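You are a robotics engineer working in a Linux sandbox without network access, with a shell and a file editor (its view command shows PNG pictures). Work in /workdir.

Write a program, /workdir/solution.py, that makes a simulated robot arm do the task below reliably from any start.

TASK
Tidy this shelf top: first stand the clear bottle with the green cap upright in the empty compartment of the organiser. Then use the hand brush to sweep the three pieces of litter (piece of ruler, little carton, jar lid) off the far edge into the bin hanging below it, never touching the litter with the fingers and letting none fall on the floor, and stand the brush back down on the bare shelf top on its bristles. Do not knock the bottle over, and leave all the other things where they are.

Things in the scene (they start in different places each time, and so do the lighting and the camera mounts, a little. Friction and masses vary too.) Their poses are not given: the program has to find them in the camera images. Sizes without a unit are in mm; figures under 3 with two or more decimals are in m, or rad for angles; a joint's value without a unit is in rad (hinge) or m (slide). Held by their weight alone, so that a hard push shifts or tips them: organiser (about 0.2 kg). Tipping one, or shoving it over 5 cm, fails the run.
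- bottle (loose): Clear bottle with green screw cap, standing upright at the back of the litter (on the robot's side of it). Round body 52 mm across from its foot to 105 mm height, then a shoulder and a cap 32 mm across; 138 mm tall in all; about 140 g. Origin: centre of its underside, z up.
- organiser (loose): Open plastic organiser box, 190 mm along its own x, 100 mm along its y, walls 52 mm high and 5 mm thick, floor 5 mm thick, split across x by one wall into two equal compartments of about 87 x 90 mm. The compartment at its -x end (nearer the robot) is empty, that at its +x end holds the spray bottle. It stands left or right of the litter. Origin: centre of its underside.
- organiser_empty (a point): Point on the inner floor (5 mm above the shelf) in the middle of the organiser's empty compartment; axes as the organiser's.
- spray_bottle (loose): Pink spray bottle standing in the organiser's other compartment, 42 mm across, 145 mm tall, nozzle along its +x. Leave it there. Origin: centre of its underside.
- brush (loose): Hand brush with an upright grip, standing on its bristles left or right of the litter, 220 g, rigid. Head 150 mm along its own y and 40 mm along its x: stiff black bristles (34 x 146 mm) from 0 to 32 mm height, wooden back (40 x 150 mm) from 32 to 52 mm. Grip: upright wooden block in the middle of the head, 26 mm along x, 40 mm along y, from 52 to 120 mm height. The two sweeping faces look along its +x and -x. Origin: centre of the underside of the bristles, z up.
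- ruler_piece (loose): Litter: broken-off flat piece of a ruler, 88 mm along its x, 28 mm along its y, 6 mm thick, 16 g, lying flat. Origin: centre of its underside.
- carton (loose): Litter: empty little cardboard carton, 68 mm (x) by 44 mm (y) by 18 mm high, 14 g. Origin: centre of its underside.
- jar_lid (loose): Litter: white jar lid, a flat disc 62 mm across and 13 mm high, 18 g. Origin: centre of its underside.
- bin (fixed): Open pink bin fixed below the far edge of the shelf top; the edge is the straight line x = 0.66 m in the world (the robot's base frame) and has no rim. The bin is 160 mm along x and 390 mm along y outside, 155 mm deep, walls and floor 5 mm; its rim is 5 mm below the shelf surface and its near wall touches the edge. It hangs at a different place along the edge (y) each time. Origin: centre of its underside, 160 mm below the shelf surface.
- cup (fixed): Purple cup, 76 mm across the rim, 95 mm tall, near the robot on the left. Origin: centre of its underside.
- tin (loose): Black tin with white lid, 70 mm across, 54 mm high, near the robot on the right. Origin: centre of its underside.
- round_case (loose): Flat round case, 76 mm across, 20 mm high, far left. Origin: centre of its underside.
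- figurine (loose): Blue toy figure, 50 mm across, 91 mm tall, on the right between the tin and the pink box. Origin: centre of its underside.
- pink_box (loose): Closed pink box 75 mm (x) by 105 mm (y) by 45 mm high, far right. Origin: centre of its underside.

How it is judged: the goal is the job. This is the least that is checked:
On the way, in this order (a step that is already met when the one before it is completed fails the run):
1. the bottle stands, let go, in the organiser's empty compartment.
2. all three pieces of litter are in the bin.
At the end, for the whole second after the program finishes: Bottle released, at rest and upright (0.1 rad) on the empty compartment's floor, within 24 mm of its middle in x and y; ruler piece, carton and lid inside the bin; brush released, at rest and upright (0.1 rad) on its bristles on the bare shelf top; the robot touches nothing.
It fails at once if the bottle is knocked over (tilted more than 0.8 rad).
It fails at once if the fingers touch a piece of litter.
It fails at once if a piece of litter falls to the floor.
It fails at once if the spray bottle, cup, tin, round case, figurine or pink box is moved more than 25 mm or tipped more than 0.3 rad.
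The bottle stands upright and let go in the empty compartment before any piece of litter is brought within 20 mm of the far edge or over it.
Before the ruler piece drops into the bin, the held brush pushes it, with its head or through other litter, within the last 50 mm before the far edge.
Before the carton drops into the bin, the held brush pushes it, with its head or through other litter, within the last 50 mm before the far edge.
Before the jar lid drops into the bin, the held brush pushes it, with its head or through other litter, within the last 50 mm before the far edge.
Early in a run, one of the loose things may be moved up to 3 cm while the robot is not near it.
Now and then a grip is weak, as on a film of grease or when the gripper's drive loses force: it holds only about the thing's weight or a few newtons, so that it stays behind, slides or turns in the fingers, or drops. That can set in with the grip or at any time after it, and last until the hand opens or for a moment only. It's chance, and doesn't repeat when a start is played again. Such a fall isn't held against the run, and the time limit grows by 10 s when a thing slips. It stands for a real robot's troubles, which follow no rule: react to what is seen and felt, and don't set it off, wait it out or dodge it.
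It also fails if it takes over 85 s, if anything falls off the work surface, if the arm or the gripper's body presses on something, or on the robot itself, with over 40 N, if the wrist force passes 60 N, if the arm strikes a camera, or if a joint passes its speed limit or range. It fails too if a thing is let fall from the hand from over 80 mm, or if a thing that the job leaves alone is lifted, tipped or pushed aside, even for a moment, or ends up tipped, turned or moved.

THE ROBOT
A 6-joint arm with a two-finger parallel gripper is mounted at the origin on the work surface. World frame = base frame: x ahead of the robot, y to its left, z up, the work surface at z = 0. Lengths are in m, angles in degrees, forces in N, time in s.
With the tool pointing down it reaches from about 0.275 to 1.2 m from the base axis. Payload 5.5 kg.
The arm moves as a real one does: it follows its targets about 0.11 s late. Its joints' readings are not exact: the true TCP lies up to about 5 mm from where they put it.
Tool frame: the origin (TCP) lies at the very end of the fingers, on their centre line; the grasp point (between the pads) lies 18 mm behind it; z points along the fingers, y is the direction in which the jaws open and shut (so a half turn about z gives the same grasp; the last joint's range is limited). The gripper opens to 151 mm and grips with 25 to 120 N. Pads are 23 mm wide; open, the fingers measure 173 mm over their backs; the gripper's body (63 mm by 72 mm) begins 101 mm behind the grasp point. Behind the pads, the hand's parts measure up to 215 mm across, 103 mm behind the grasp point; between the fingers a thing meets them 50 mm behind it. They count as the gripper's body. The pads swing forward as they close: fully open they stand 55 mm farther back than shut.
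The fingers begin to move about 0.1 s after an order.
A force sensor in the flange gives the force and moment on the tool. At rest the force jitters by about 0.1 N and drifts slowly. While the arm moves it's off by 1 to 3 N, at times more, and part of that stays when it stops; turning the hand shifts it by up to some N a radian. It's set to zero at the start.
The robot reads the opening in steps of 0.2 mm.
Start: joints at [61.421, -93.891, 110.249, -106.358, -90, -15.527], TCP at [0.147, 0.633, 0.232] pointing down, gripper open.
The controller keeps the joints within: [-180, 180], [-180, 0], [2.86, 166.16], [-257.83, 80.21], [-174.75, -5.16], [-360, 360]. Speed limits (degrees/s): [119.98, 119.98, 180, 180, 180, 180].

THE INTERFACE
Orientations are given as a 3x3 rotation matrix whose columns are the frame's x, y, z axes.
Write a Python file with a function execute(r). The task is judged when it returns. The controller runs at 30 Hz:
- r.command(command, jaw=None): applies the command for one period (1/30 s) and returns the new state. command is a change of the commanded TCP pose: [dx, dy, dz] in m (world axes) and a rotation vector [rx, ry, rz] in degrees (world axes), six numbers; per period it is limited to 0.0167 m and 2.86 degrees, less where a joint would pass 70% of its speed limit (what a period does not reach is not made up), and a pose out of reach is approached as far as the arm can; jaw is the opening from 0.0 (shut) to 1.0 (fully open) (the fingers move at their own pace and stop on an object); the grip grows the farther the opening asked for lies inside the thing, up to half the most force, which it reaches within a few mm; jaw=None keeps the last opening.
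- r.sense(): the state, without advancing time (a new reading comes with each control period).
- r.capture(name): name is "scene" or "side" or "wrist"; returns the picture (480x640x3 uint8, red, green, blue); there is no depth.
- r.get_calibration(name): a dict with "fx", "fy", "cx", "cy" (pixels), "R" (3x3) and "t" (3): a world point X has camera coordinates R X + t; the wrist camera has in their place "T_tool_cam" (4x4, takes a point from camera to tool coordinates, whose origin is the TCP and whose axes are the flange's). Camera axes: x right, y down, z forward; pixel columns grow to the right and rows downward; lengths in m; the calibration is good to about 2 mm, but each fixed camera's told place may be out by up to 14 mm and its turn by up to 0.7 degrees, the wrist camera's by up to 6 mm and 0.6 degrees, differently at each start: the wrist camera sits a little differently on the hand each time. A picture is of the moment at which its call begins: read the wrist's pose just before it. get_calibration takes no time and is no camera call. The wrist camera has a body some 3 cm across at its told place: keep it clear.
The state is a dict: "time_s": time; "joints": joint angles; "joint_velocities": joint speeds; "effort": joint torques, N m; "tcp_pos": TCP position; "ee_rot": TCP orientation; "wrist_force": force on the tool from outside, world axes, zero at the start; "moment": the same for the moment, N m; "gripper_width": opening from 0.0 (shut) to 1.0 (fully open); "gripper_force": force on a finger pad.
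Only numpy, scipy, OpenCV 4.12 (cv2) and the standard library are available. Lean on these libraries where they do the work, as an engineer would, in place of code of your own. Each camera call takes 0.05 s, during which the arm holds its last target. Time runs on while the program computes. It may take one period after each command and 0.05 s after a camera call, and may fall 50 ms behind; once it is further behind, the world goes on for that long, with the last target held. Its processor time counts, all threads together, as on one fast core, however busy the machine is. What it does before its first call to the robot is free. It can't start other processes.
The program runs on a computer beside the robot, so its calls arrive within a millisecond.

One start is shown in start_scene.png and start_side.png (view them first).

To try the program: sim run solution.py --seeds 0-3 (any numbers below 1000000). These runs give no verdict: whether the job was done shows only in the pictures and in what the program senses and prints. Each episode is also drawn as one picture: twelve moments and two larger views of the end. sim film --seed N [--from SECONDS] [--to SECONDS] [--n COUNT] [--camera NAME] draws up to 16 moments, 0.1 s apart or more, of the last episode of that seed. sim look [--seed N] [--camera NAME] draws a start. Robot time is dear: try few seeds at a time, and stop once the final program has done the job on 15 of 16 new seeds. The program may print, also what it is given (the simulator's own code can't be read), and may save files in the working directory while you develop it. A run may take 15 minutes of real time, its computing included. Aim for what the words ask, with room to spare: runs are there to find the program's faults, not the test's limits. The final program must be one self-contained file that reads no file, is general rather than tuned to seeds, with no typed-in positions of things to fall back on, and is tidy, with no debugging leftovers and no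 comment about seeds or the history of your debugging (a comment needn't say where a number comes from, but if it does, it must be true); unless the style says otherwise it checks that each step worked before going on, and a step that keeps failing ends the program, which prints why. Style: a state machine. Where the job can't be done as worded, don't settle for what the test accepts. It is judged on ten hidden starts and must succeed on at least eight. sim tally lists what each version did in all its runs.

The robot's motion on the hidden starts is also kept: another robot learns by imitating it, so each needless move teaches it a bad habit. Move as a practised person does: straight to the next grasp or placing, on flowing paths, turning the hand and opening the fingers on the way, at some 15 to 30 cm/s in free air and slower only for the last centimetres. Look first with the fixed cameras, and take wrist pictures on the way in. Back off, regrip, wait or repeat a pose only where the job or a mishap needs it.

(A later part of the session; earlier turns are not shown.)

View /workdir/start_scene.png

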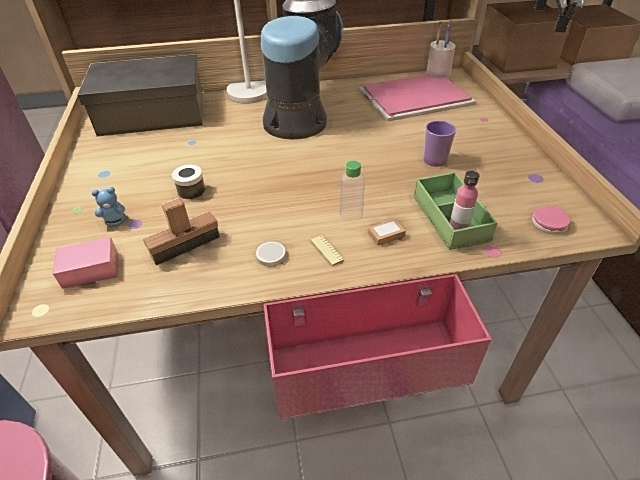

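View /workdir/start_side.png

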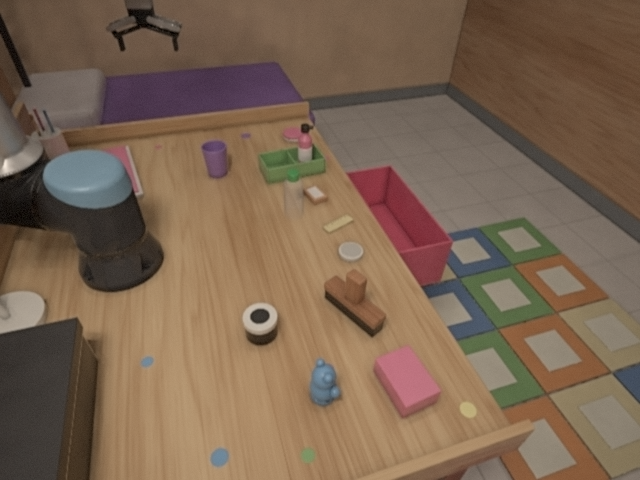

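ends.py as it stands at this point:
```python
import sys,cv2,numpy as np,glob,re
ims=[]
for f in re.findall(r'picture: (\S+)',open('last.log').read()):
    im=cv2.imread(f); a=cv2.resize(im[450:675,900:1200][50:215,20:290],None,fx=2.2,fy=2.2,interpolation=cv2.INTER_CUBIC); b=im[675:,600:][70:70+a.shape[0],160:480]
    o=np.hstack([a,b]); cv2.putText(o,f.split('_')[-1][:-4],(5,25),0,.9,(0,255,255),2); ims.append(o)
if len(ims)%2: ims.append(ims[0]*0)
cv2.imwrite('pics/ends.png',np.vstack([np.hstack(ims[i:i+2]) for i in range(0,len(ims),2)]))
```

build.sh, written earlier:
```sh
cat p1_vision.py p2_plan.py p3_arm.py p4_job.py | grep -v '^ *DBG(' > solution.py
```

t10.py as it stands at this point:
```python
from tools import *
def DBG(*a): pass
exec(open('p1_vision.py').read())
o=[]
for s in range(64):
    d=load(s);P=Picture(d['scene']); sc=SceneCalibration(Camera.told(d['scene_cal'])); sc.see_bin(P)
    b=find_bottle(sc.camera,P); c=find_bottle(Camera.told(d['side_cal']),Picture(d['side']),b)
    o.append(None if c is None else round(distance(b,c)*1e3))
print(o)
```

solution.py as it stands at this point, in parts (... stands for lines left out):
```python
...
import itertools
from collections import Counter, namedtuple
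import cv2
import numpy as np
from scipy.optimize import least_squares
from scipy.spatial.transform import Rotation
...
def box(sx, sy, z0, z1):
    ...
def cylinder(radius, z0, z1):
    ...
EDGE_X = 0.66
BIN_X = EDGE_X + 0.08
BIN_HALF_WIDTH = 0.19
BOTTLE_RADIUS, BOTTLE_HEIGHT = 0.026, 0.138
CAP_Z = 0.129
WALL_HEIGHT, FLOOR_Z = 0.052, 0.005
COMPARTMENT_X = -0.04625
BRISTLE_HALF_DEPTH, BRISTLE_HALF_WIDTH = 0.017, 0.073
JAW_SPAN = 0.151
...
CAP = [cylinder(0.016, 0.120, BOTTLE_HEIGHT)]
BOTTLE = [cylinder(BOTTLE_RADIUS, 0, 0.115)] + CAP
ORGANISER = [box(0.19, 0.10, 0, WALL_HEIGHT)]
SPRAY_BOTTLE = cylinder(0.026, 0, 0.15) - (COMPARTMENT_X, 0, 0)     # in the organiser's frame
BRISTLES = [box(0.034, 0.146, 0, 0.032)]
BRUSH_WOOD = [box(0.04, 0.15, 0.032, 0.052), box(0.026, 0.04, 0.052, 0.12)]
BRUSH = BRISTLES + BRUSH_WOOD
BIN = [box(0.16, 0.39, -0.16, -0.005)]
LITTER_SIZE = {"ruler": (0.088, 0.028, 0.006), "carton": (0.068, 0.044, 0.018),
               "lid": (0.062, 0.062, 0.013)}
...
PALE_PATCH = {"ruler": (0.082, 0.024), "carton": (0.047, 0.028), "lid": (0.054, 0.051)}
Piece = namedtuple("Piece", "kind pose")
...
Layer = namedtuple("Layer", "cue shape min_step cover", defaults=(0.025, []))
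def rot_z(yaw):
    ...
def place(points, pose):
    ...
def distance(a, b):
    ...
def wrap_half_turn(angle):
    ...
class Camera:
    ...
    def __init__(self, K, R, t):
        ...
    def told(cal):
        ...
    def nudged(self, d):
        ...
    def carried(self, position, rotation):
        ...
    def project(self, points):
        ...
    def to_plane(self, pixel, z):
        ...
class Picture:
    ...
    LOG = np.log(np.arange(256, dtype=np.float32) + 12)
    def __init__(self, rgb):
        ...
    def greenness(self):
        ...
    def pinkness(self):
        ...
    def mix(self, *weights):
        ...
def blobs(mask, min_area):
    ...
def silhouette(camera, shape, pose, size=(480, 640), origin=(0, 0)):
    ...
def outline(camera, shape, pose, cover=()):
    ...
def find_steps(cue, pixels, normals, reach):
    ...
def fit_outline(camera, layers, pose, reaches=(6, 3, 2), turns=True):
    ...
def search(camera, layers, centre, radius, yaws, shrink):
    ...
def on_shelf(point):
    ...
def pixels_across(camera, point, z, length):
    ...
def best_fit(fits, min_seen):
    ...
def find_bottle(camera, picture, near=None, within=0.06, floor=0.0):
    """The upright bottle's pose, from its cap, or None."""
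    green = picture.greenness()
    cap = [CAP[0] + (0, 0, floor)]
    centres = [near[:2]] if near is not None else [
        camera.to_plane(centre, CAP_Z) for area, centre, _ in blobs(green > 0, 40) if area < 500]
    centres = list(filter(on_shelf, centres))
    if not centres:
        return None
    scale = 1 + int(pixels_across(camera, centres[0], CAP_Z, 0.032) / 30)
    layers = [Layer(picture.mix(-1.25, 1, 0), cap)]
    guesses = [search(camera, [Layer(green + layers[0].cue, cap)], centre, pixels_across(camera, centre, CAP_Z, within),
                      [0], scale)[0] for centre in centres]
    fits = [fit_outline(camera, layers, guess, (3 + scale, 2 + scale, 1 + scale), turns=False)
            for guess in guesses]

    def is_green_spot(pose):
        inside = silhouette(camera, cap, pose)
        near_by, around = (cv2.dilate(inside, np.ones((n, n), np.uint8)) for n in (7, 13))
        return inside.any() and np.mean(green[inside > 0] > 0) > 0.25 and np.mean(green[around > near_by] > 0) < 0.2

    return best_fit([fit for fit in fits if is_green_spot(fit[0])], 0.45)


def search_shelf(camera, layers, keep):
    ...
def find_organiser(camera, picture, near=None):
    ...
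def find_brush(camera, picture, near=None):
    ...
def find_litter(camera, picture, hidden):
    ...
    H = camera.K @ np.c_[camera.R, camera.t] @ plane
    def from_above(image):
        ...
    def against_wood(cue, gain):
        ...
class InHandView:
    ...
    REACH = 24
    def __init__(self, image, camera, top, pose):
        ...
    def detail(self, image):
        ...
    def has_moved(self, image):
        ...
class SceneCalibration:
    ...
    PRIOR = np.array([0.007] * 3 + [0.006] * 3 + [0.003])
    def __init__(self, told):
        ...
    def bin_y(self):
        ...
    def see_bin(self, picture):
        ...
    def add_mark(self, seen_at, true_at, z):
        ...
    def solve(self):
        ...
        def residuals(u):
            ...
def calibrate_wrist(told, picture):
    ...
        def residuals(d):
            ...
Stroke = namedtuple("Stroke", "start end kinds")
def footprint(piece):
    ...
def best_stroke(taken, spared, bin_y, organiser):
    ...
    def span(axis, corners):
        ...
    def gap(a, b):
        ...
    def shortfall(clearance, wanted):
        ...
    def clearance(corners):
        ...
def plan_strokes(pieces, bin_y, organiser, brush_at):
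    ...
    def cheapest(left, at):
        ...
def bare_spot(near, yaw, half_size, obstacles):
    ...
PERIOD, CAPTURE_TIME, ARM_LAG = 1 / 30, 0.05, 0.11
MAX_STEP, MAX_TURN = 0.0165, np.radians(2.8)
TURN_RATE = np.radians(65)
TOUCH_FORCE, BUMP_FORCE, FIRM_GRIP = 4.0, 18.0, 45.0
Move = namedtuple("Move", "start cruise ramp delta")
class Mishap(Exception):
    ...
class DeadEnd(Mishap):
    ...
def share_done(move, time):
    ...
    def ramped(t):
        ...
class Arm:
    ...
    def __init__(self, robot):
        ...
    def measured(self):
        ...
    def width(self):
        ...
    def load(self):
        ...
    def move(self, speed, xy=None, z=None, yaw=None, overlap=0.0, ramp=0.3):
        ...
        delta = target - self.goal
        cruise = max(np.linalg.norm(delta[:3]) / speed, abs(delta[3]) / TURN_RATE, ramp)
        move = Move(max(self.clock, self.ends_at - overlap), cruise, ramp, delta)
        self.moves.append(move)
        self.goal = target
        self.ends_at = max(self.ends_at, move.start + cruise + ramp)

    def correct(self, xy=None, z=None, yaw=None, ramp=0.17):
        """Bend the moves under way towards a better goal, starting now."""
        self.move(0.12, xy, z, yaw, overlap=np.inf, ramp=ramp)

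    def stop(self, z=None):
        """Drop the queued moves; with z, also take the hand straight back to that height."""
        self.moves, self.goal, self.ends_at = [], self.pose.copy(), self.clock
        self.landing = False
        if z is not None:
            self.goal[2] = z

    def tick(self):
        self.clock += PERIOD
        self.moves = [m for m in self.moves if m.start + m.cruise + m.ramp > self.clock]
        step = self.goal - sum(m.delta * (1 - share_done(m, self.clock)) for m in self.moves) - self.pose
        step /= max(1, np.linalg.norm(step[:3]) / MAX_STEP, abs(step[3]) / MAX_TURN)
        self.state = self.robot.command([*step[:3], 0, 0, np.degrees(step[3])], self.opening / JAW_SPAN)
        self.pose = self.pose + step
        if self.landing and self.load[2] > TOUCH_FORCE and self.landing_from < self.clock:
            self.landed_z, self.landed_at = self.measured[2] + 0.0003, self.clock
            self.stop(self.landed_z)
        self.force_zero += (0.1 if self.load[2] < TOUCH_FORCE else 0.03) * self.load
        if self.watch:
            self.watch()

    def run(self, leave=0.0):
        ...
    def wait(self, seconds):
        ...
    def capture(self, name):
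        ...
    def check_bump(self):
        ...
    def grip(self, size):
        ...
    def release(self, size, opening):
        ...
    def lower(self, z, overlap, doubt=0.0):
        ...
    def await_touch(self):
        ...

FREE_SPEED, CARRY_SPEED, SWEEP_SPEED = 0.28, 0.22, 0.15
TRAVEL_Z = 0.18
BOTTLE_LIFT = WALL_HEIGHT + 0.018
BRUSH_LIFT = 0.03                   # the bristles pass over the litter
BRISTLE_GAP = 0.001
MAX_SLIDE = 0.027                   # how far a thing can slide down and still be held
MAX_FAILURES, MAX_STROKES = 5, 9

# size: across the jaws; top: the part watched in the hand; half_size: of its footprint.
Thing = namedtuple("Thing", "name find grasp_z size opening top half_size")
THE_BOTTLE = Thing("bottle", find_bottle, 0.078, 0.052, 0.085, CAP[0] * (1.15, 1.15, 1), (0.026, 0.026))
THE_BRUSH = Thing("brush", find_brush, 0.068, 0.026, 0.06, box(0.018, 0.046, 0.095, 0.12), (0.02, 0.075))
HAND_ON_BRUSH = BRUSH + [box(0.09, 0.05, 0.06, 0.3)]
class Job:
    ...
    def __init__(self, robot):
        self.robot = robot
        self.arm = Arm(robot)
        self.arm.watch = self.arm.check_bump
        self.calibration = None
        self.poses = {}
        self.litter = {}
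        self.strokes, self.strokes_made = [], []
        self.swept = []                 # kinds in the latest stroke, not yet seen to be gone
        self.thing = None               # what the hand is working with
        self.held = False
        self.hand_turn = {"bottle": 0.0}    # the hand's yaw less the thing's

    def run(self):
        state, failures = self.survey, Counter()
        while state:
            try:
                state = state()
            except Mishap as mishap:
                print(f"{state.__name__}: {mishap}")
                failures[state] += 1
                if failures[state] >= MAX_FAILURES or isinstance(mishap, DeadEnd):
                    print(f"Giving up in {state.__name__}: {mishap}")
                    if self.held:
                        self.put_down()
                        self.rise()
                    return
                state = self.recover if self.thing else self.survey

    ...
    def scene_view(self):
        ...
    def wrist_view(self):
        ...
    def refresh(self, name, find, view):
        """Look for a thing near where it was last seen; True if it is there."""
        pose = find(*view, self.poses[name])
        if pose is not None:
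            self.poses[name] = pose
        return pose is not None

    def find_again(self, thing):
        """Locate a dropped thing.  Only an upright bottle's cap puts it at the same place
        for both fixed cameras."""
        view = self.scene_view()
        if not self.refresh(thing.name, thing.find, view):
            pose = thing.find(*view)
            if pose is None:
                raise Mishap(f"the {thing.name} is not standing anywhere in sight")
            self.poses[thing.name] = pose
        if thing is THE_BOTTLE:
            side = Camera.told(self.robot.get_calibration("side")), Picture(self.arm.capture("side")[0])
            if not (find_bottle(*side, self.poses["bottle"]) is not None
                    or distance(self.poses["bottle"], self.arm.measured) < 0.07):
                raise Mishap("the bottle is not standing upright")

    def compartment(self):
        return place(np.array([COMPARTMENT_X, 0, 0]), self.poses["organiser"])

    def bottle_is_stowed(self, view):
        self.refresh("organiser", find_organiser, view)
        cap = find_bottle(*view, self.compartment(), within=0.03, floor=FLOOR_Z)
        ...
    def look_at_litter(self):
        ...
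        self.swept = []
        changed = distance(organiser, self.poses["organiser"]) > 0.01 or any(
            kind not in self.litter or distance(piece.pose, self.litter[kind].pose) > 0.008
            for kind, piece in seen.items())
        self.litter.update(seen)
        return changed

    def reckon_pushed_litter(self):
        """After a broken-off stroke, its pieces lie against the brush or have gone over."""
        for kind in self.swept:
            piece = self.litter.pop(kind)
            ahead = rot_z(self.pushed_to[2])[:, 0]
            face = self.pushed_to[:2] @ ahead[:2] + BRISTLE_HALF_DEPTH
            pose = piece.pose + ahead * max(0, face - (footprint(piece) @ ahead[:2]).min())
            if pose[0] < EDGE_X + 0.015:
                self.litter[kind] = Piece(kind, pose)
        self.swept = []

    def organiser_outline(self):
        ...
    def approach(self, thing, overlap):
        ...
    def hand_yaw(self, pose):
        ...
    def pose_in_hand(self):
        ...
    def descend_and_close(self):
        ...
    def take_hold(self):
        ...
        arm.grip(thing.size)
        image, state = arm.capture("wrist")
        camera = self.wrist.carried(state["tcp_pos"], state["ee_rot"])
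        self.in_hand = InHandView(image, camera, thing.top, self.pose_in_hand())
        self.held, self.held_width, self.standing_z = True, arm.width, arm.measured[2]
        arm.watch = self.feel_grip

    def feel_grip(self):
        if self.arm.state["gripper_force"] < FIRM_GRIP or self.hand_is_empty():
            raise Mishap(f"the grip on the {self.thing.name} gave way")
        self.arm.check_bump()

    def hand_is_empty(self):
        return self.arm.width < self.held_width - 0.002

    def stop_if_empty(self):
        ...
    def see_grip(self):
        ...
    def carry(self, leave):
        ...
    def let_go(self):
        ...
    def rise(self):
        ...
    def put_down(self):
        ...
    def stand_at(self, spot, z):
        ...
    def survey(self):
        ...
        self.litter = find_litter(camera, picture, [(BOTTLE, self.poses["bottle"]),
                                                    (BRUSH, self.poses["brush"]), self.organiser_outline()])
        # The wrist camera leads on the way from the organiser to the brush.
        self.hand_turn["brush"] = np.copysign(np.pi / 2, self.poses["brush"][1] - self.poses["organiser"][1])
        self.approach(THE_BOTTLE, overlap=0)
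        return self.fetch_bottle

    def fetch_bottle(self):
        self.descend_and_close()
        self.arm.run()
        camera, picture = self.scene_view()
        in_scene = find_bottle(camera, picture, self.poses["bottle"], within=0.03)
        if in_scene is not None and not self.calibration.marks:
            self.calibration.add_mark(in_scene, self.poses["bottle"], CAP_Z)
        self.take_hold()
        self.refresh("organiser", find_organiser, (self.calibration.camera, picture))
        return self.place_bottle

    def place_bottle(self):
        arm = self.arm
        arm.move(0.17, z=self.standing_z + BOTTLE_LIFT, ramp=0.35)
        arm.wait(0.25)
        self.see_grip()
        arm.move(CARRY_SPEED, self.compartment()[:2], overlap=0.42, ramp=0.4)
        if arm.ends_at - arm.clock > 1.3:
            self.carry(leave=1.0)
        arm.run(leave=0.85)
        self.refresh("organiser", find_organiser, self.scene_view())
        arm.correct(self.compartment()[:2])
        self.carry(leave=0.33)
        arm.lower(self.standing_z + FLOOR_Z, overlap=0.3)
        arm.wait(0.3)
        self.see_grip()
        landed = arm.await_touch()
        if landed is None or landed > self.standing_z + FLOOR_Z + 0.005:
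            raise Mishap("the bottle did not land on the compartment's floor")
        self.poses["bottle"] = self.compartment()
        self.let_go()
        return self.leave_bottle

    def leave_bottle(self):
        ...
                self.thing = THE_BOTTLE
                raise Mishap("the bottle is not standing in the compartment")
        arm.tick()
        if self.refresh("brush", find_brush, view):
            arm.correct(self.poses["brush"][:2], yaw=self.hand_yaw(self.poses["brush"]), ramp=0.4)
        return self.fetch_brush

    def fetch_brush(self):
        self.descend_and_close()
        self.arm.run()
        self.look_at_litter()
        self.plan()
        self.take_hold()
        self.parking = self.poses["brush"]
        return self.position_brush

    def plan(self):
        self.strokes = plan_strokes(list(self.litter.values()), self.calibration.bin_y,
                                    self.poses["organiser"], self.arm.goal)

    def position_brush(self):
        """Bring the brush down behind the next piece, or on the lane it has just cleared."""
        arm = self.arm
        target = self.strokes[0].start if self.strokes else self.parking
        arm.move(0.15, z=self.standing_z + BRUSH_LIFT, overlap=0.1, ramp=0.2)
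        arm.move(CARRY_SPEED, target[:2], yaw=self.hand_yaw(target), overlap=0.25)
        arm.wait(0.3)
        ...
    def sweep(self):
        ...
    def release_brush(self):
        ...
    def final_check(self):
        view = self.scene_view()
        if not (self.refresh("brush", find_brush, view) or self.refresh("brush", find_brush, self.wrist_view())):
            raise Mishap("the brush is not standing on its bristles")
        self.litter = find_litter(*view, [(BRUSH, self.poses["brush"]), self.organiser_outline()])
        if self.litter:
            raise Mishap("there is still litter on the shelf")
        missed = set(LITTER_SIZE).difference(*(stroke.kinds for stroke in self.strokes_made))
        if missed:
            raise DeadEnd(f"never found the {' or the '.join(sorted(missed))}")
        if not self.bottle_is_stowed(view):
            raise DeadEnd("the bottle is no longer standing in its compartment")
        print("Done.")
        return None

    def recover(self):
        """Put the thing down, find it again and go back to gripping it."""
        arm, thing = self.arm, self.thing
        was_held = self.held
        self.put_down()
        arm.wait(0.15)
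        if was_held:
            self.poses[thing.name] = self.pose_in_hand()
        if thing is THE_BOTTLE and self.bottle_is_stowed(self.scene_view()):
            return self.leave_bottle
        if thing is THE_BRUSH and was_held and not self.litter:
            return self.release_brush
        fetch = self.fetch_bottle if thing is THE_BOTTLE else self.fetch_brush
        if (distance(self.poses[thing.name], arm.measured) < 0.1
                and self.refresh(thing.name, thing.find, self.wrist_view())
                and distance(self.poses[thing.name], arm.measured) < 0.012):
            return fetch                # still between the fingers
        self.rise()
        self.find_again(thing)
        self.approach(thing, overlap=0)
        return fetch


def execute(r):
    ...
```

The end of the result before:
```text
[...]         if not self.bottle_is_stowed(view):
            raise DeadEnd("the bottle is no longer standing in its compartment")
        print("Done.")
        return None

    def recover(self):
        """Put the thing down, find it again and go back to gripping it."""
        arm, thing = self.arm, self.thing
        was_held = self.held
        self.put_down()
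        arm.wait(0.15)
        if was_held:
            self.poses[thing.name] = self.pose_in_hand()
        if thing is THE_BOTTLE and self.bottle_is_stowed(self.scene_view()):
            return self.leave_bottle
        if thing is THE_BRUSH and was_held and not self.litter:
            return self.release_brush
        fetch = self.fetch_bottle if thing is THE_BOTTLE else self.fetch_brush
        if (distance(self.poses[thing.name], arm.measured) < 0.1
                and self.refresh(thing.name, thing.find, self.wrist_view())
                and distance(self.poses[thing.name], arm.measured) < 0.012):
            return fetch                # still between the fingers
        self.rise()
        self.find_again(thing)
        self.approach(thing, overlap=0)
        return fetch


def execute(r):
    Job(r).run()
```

```bash
cd /workdir; python3 - <<'E'
def sub(s,a,b):
    assert a in s, a
    return s.replace(a,b)
s=open('p4_job.py').read()
a=s.index("    def find_again"); b=s.index("    def compartment")
s=s[:a]+'''    def find_again(self, thing, anywhere):
        """Locate a thing after a mishap, giving it a moment to stop rocking if need be."""
        for _ in range(3):
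            view = self.scene_view()
            if self.refresh(thing.name, thing.find, view):
                return
            pose = thing.find(*view) if anywhere else None
            if pose is not None:
                self.poses[thing.name] = pose
                return
            self.arm.wait(0.3)
        raise DeadEnd(f"the {thing.name} has fallen over or is out of sight")

'''+s[b:]
s=sub(s,"        self.find_again(thing)\n","        # A cap seen far from where the bottle dropped belongs to a bottle lying on its side.\n        self.find_again(thing, anywhere=thing is THE_BRUSH or not was_held)\n")
a=s.index("        self.calibration = None"); b=s.index("    def run(self)")
s=s[:a]+'''        self.calibration = self.wrist = None
        self.poses, self.litter = {}, {}
        self.strokes, self.strokes_made = [], []
        self.swept = []                     # kinds in the latest stroke, not yet seen to be gone
        self.pushed_to = None               # how far the brush got in that stroke
        self.parking = None                 # a pose where the brush has stood on the bare shelf
        self.thing, self.held = None, False
        self.hand_turn = {"bottle": 0.0}    # the hand's yaw less the thing's
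        self.in_hand = self.held_width = None
        self.standing_z = None              # the hand's height when the held thing stands

'''+s[b:]
s=sub(s,'''            try:
                state = state()''','''            try:
                if self.arm.state["time_s"] > GIVE_UP_TIME:
                    raise DeadEnd("out of time")
                state = state()''')
s=sub(s,'''                print(f"{state.__name__}: {mishap}")
''','')
s=sub(s,'''                state = self.recover if''','''                print(f"{self.arm.state['time_s']:.1f} s, {state.__name__}: {mishap}; trying again")
                state = self.recover if''')
s=sub(s,"MAX_FAILURES, MAX_STROKES = 5, 9","MAX_FAILURES, MAX_STROKES, GIVE_UP_TIME = 5, 9, 90")
s=sub(s,'''        if not (self.refresh("brush", find_brush, view) or self.refresh("brush", find_brush, self.wrist_view())):''','''        if not (self.refresh("brush", find_brush, view)
                or self.refresh("brush", find_brush, self.wrist_view())):''')
s=sub(s,'''    def feel_grip(self):
''','''    def feel_grip(self):
        """Runs every period while something is held."""
''')
s=sub(s,'''    def fetch_bottle(self):
''','''    def fetch_bottle(self):
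        """Grip the bottle's body.  Its place, now known well, also trues up the scene camera."""
''')
s=sub(s,'''    def place_bottle(self):
''','''    def place_bottle(self):
        """Carry the bottle over the organiser's wall and stand it in the empty compartment."""
''')
s=sub(s,'''    def fetch_brush(self):
''','''    def fetch_brush(self):
        """Grip the brush, planning the strokes while the fingers close."""
''')
s=sub(s,'''    def plan(self):
        self.strokes = plan_strokes(list(self.litter.values()), self.calibration.bin_y,
                                    self.poses["organiser"], self.arm.goal)
        DBG('plan', [(k.kinds, round(np.degrees(k.start[2]))) for k in self.strokes])

''','')
s=sub(s,'''    def reckon_pushed_litter''','''    def plan(self):
        self.strokes = plan_strokes(list(self.litter.values()), self.calibration.bin_y,
                                    self.poses["organiser"], self.arm.goal)
        DBG('plan', [(k.kinds, round(np.degrees(k.start[2]))) for k in self.strokes])

    def reckon_pushed_litter''')
open('p4_job.py','w').write(s)
s=open('p3_arm.py').read()
s=sub(s,"def correct(self, xy=None, z=None, yaw=None, ramp=0.17)","def correct(self, xy, yaw=None, ramp=0.17)")
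s=sub(s,"self.move(0.12, xy, z, yaw, overlap","self.move(0.12, xy, yaw=yaw, overlap")
s=sub(s,"    def tick(self):\n",'    def tick(self):\n        """One control period: step along the path, then react to what is felt."""\n')
open('p3_arm.py','w').write(s)
s=open('p1_vision.py').read()
s=sub(s,'''    guesses = [search(camera, [Layer(green + layers[0].cue, cap)], centre, pixels_across(camera, centre, CAP_Z, within),
                      [0], scale)[0] for centre in centres]''','''    coarse = [Layer(green + layers[0].cue, cap)]
    guesses = [search(camera, coarse, centre, pixels_across(camera, centre, CAP_Z, within), [0], scale)[0]
               for centre in centres]''')
s=sub(s,"        return inside.any() and np.mean(green[inside > 0] > 0) > 0.25 and np.mean(green[around > near_by] > 0) < 0.2","        return (inside.any() and np.mean(green[inside > 0] > 0) > 0.25\n                and np.mean(green[around > near_by] > 0) < 0.2)")
s=sub(s,'''    pale, blue, light = -against_wood(picture.red, 400), against_wood(picture.blue, 300), \\
        against_wood(picture.light, 100)''','''    pale = -against_wood(picture.red, 400)
    blue, light = against_wood(picture.blue, 300), against_wood(picture.light, 100)''')
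open('p1_vision.py','w').write(s)
E
bash build.sh; grep -n DBG solution.py; sim run solution.py --seeds 100-107 | tee last.log | sed 's/(forces.*limit)//'; python3 ends.py
```

View /workdir/pics/ends.png

```text
seed 100: ran (24.32 s, 0.27 s of it while the program computed)
  peaks : {'wrist_N': 13.98, 'joint_speed': 0.34}
  printed:
    Done.
seed 101: ran (23.94 s, 0.29 s of it while the program computed)
  peaks : {'wrist_N': 17.76, 'joint_speed': 0.36}
  printed:
    Done.
seed 102: ran (24.47 s, 0.28 s of it while the program computed)
  peaks : {'wrist_N': 14.57, 'joint_speed': 0.37}
  printed:
    Done.
seed 103: ran (25.96 s, 0.28 s of it while the program computed)
  peaks : {'wrist_N': 15.89, 'joint_speed': 0.39}
  printed:
    Done.
seed 104: ran (24.02 s, 0.28 s of it while the program computed)
  peaks : {'wrist_N': 13.41, 'joint_speed': 0.43}
  printed:
    Done.
seed 105: ran (24.09 s, 0.23 s of it while the program computed)
  peaks : {'wrist_N': 15.03, 'joint_speed': 0.36}
  printed:
    Done.
seed 106: ran (22.44 s, 0.24 s of it while the program computed)
  peaks : {'wrist_N': 13.18, 'joint_speed': 0.49}
  printed:
    Done.
seed 107: ran (24.69 s, 0.24 s of it while the program computed)
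  peaks : {'wrist_N': 16.0, 'joint_speed': 0.37}
  printed:
    Done.
seed 100 drawn, picture: /workdir/pics/film_97_100.png
seed 101 drawn, picture: /workdir/pics/film_97_101.png
seed 102 drawn, picture: /workdir/pics/film_97_102.png
seed 103 drawn, picture: /workdir/pics/film_97_103.png
seed 104 drawn, picture: /workdir/pics/film_97_104.png
seed 105 drawn, picture: /workdir/pics/film_97_105.png
seed 106 drawn, picture: /workdir/pics/film_97_106.png
seed 107 drawn, picture: /workdir/pics/film_97_107.png
8 run
```

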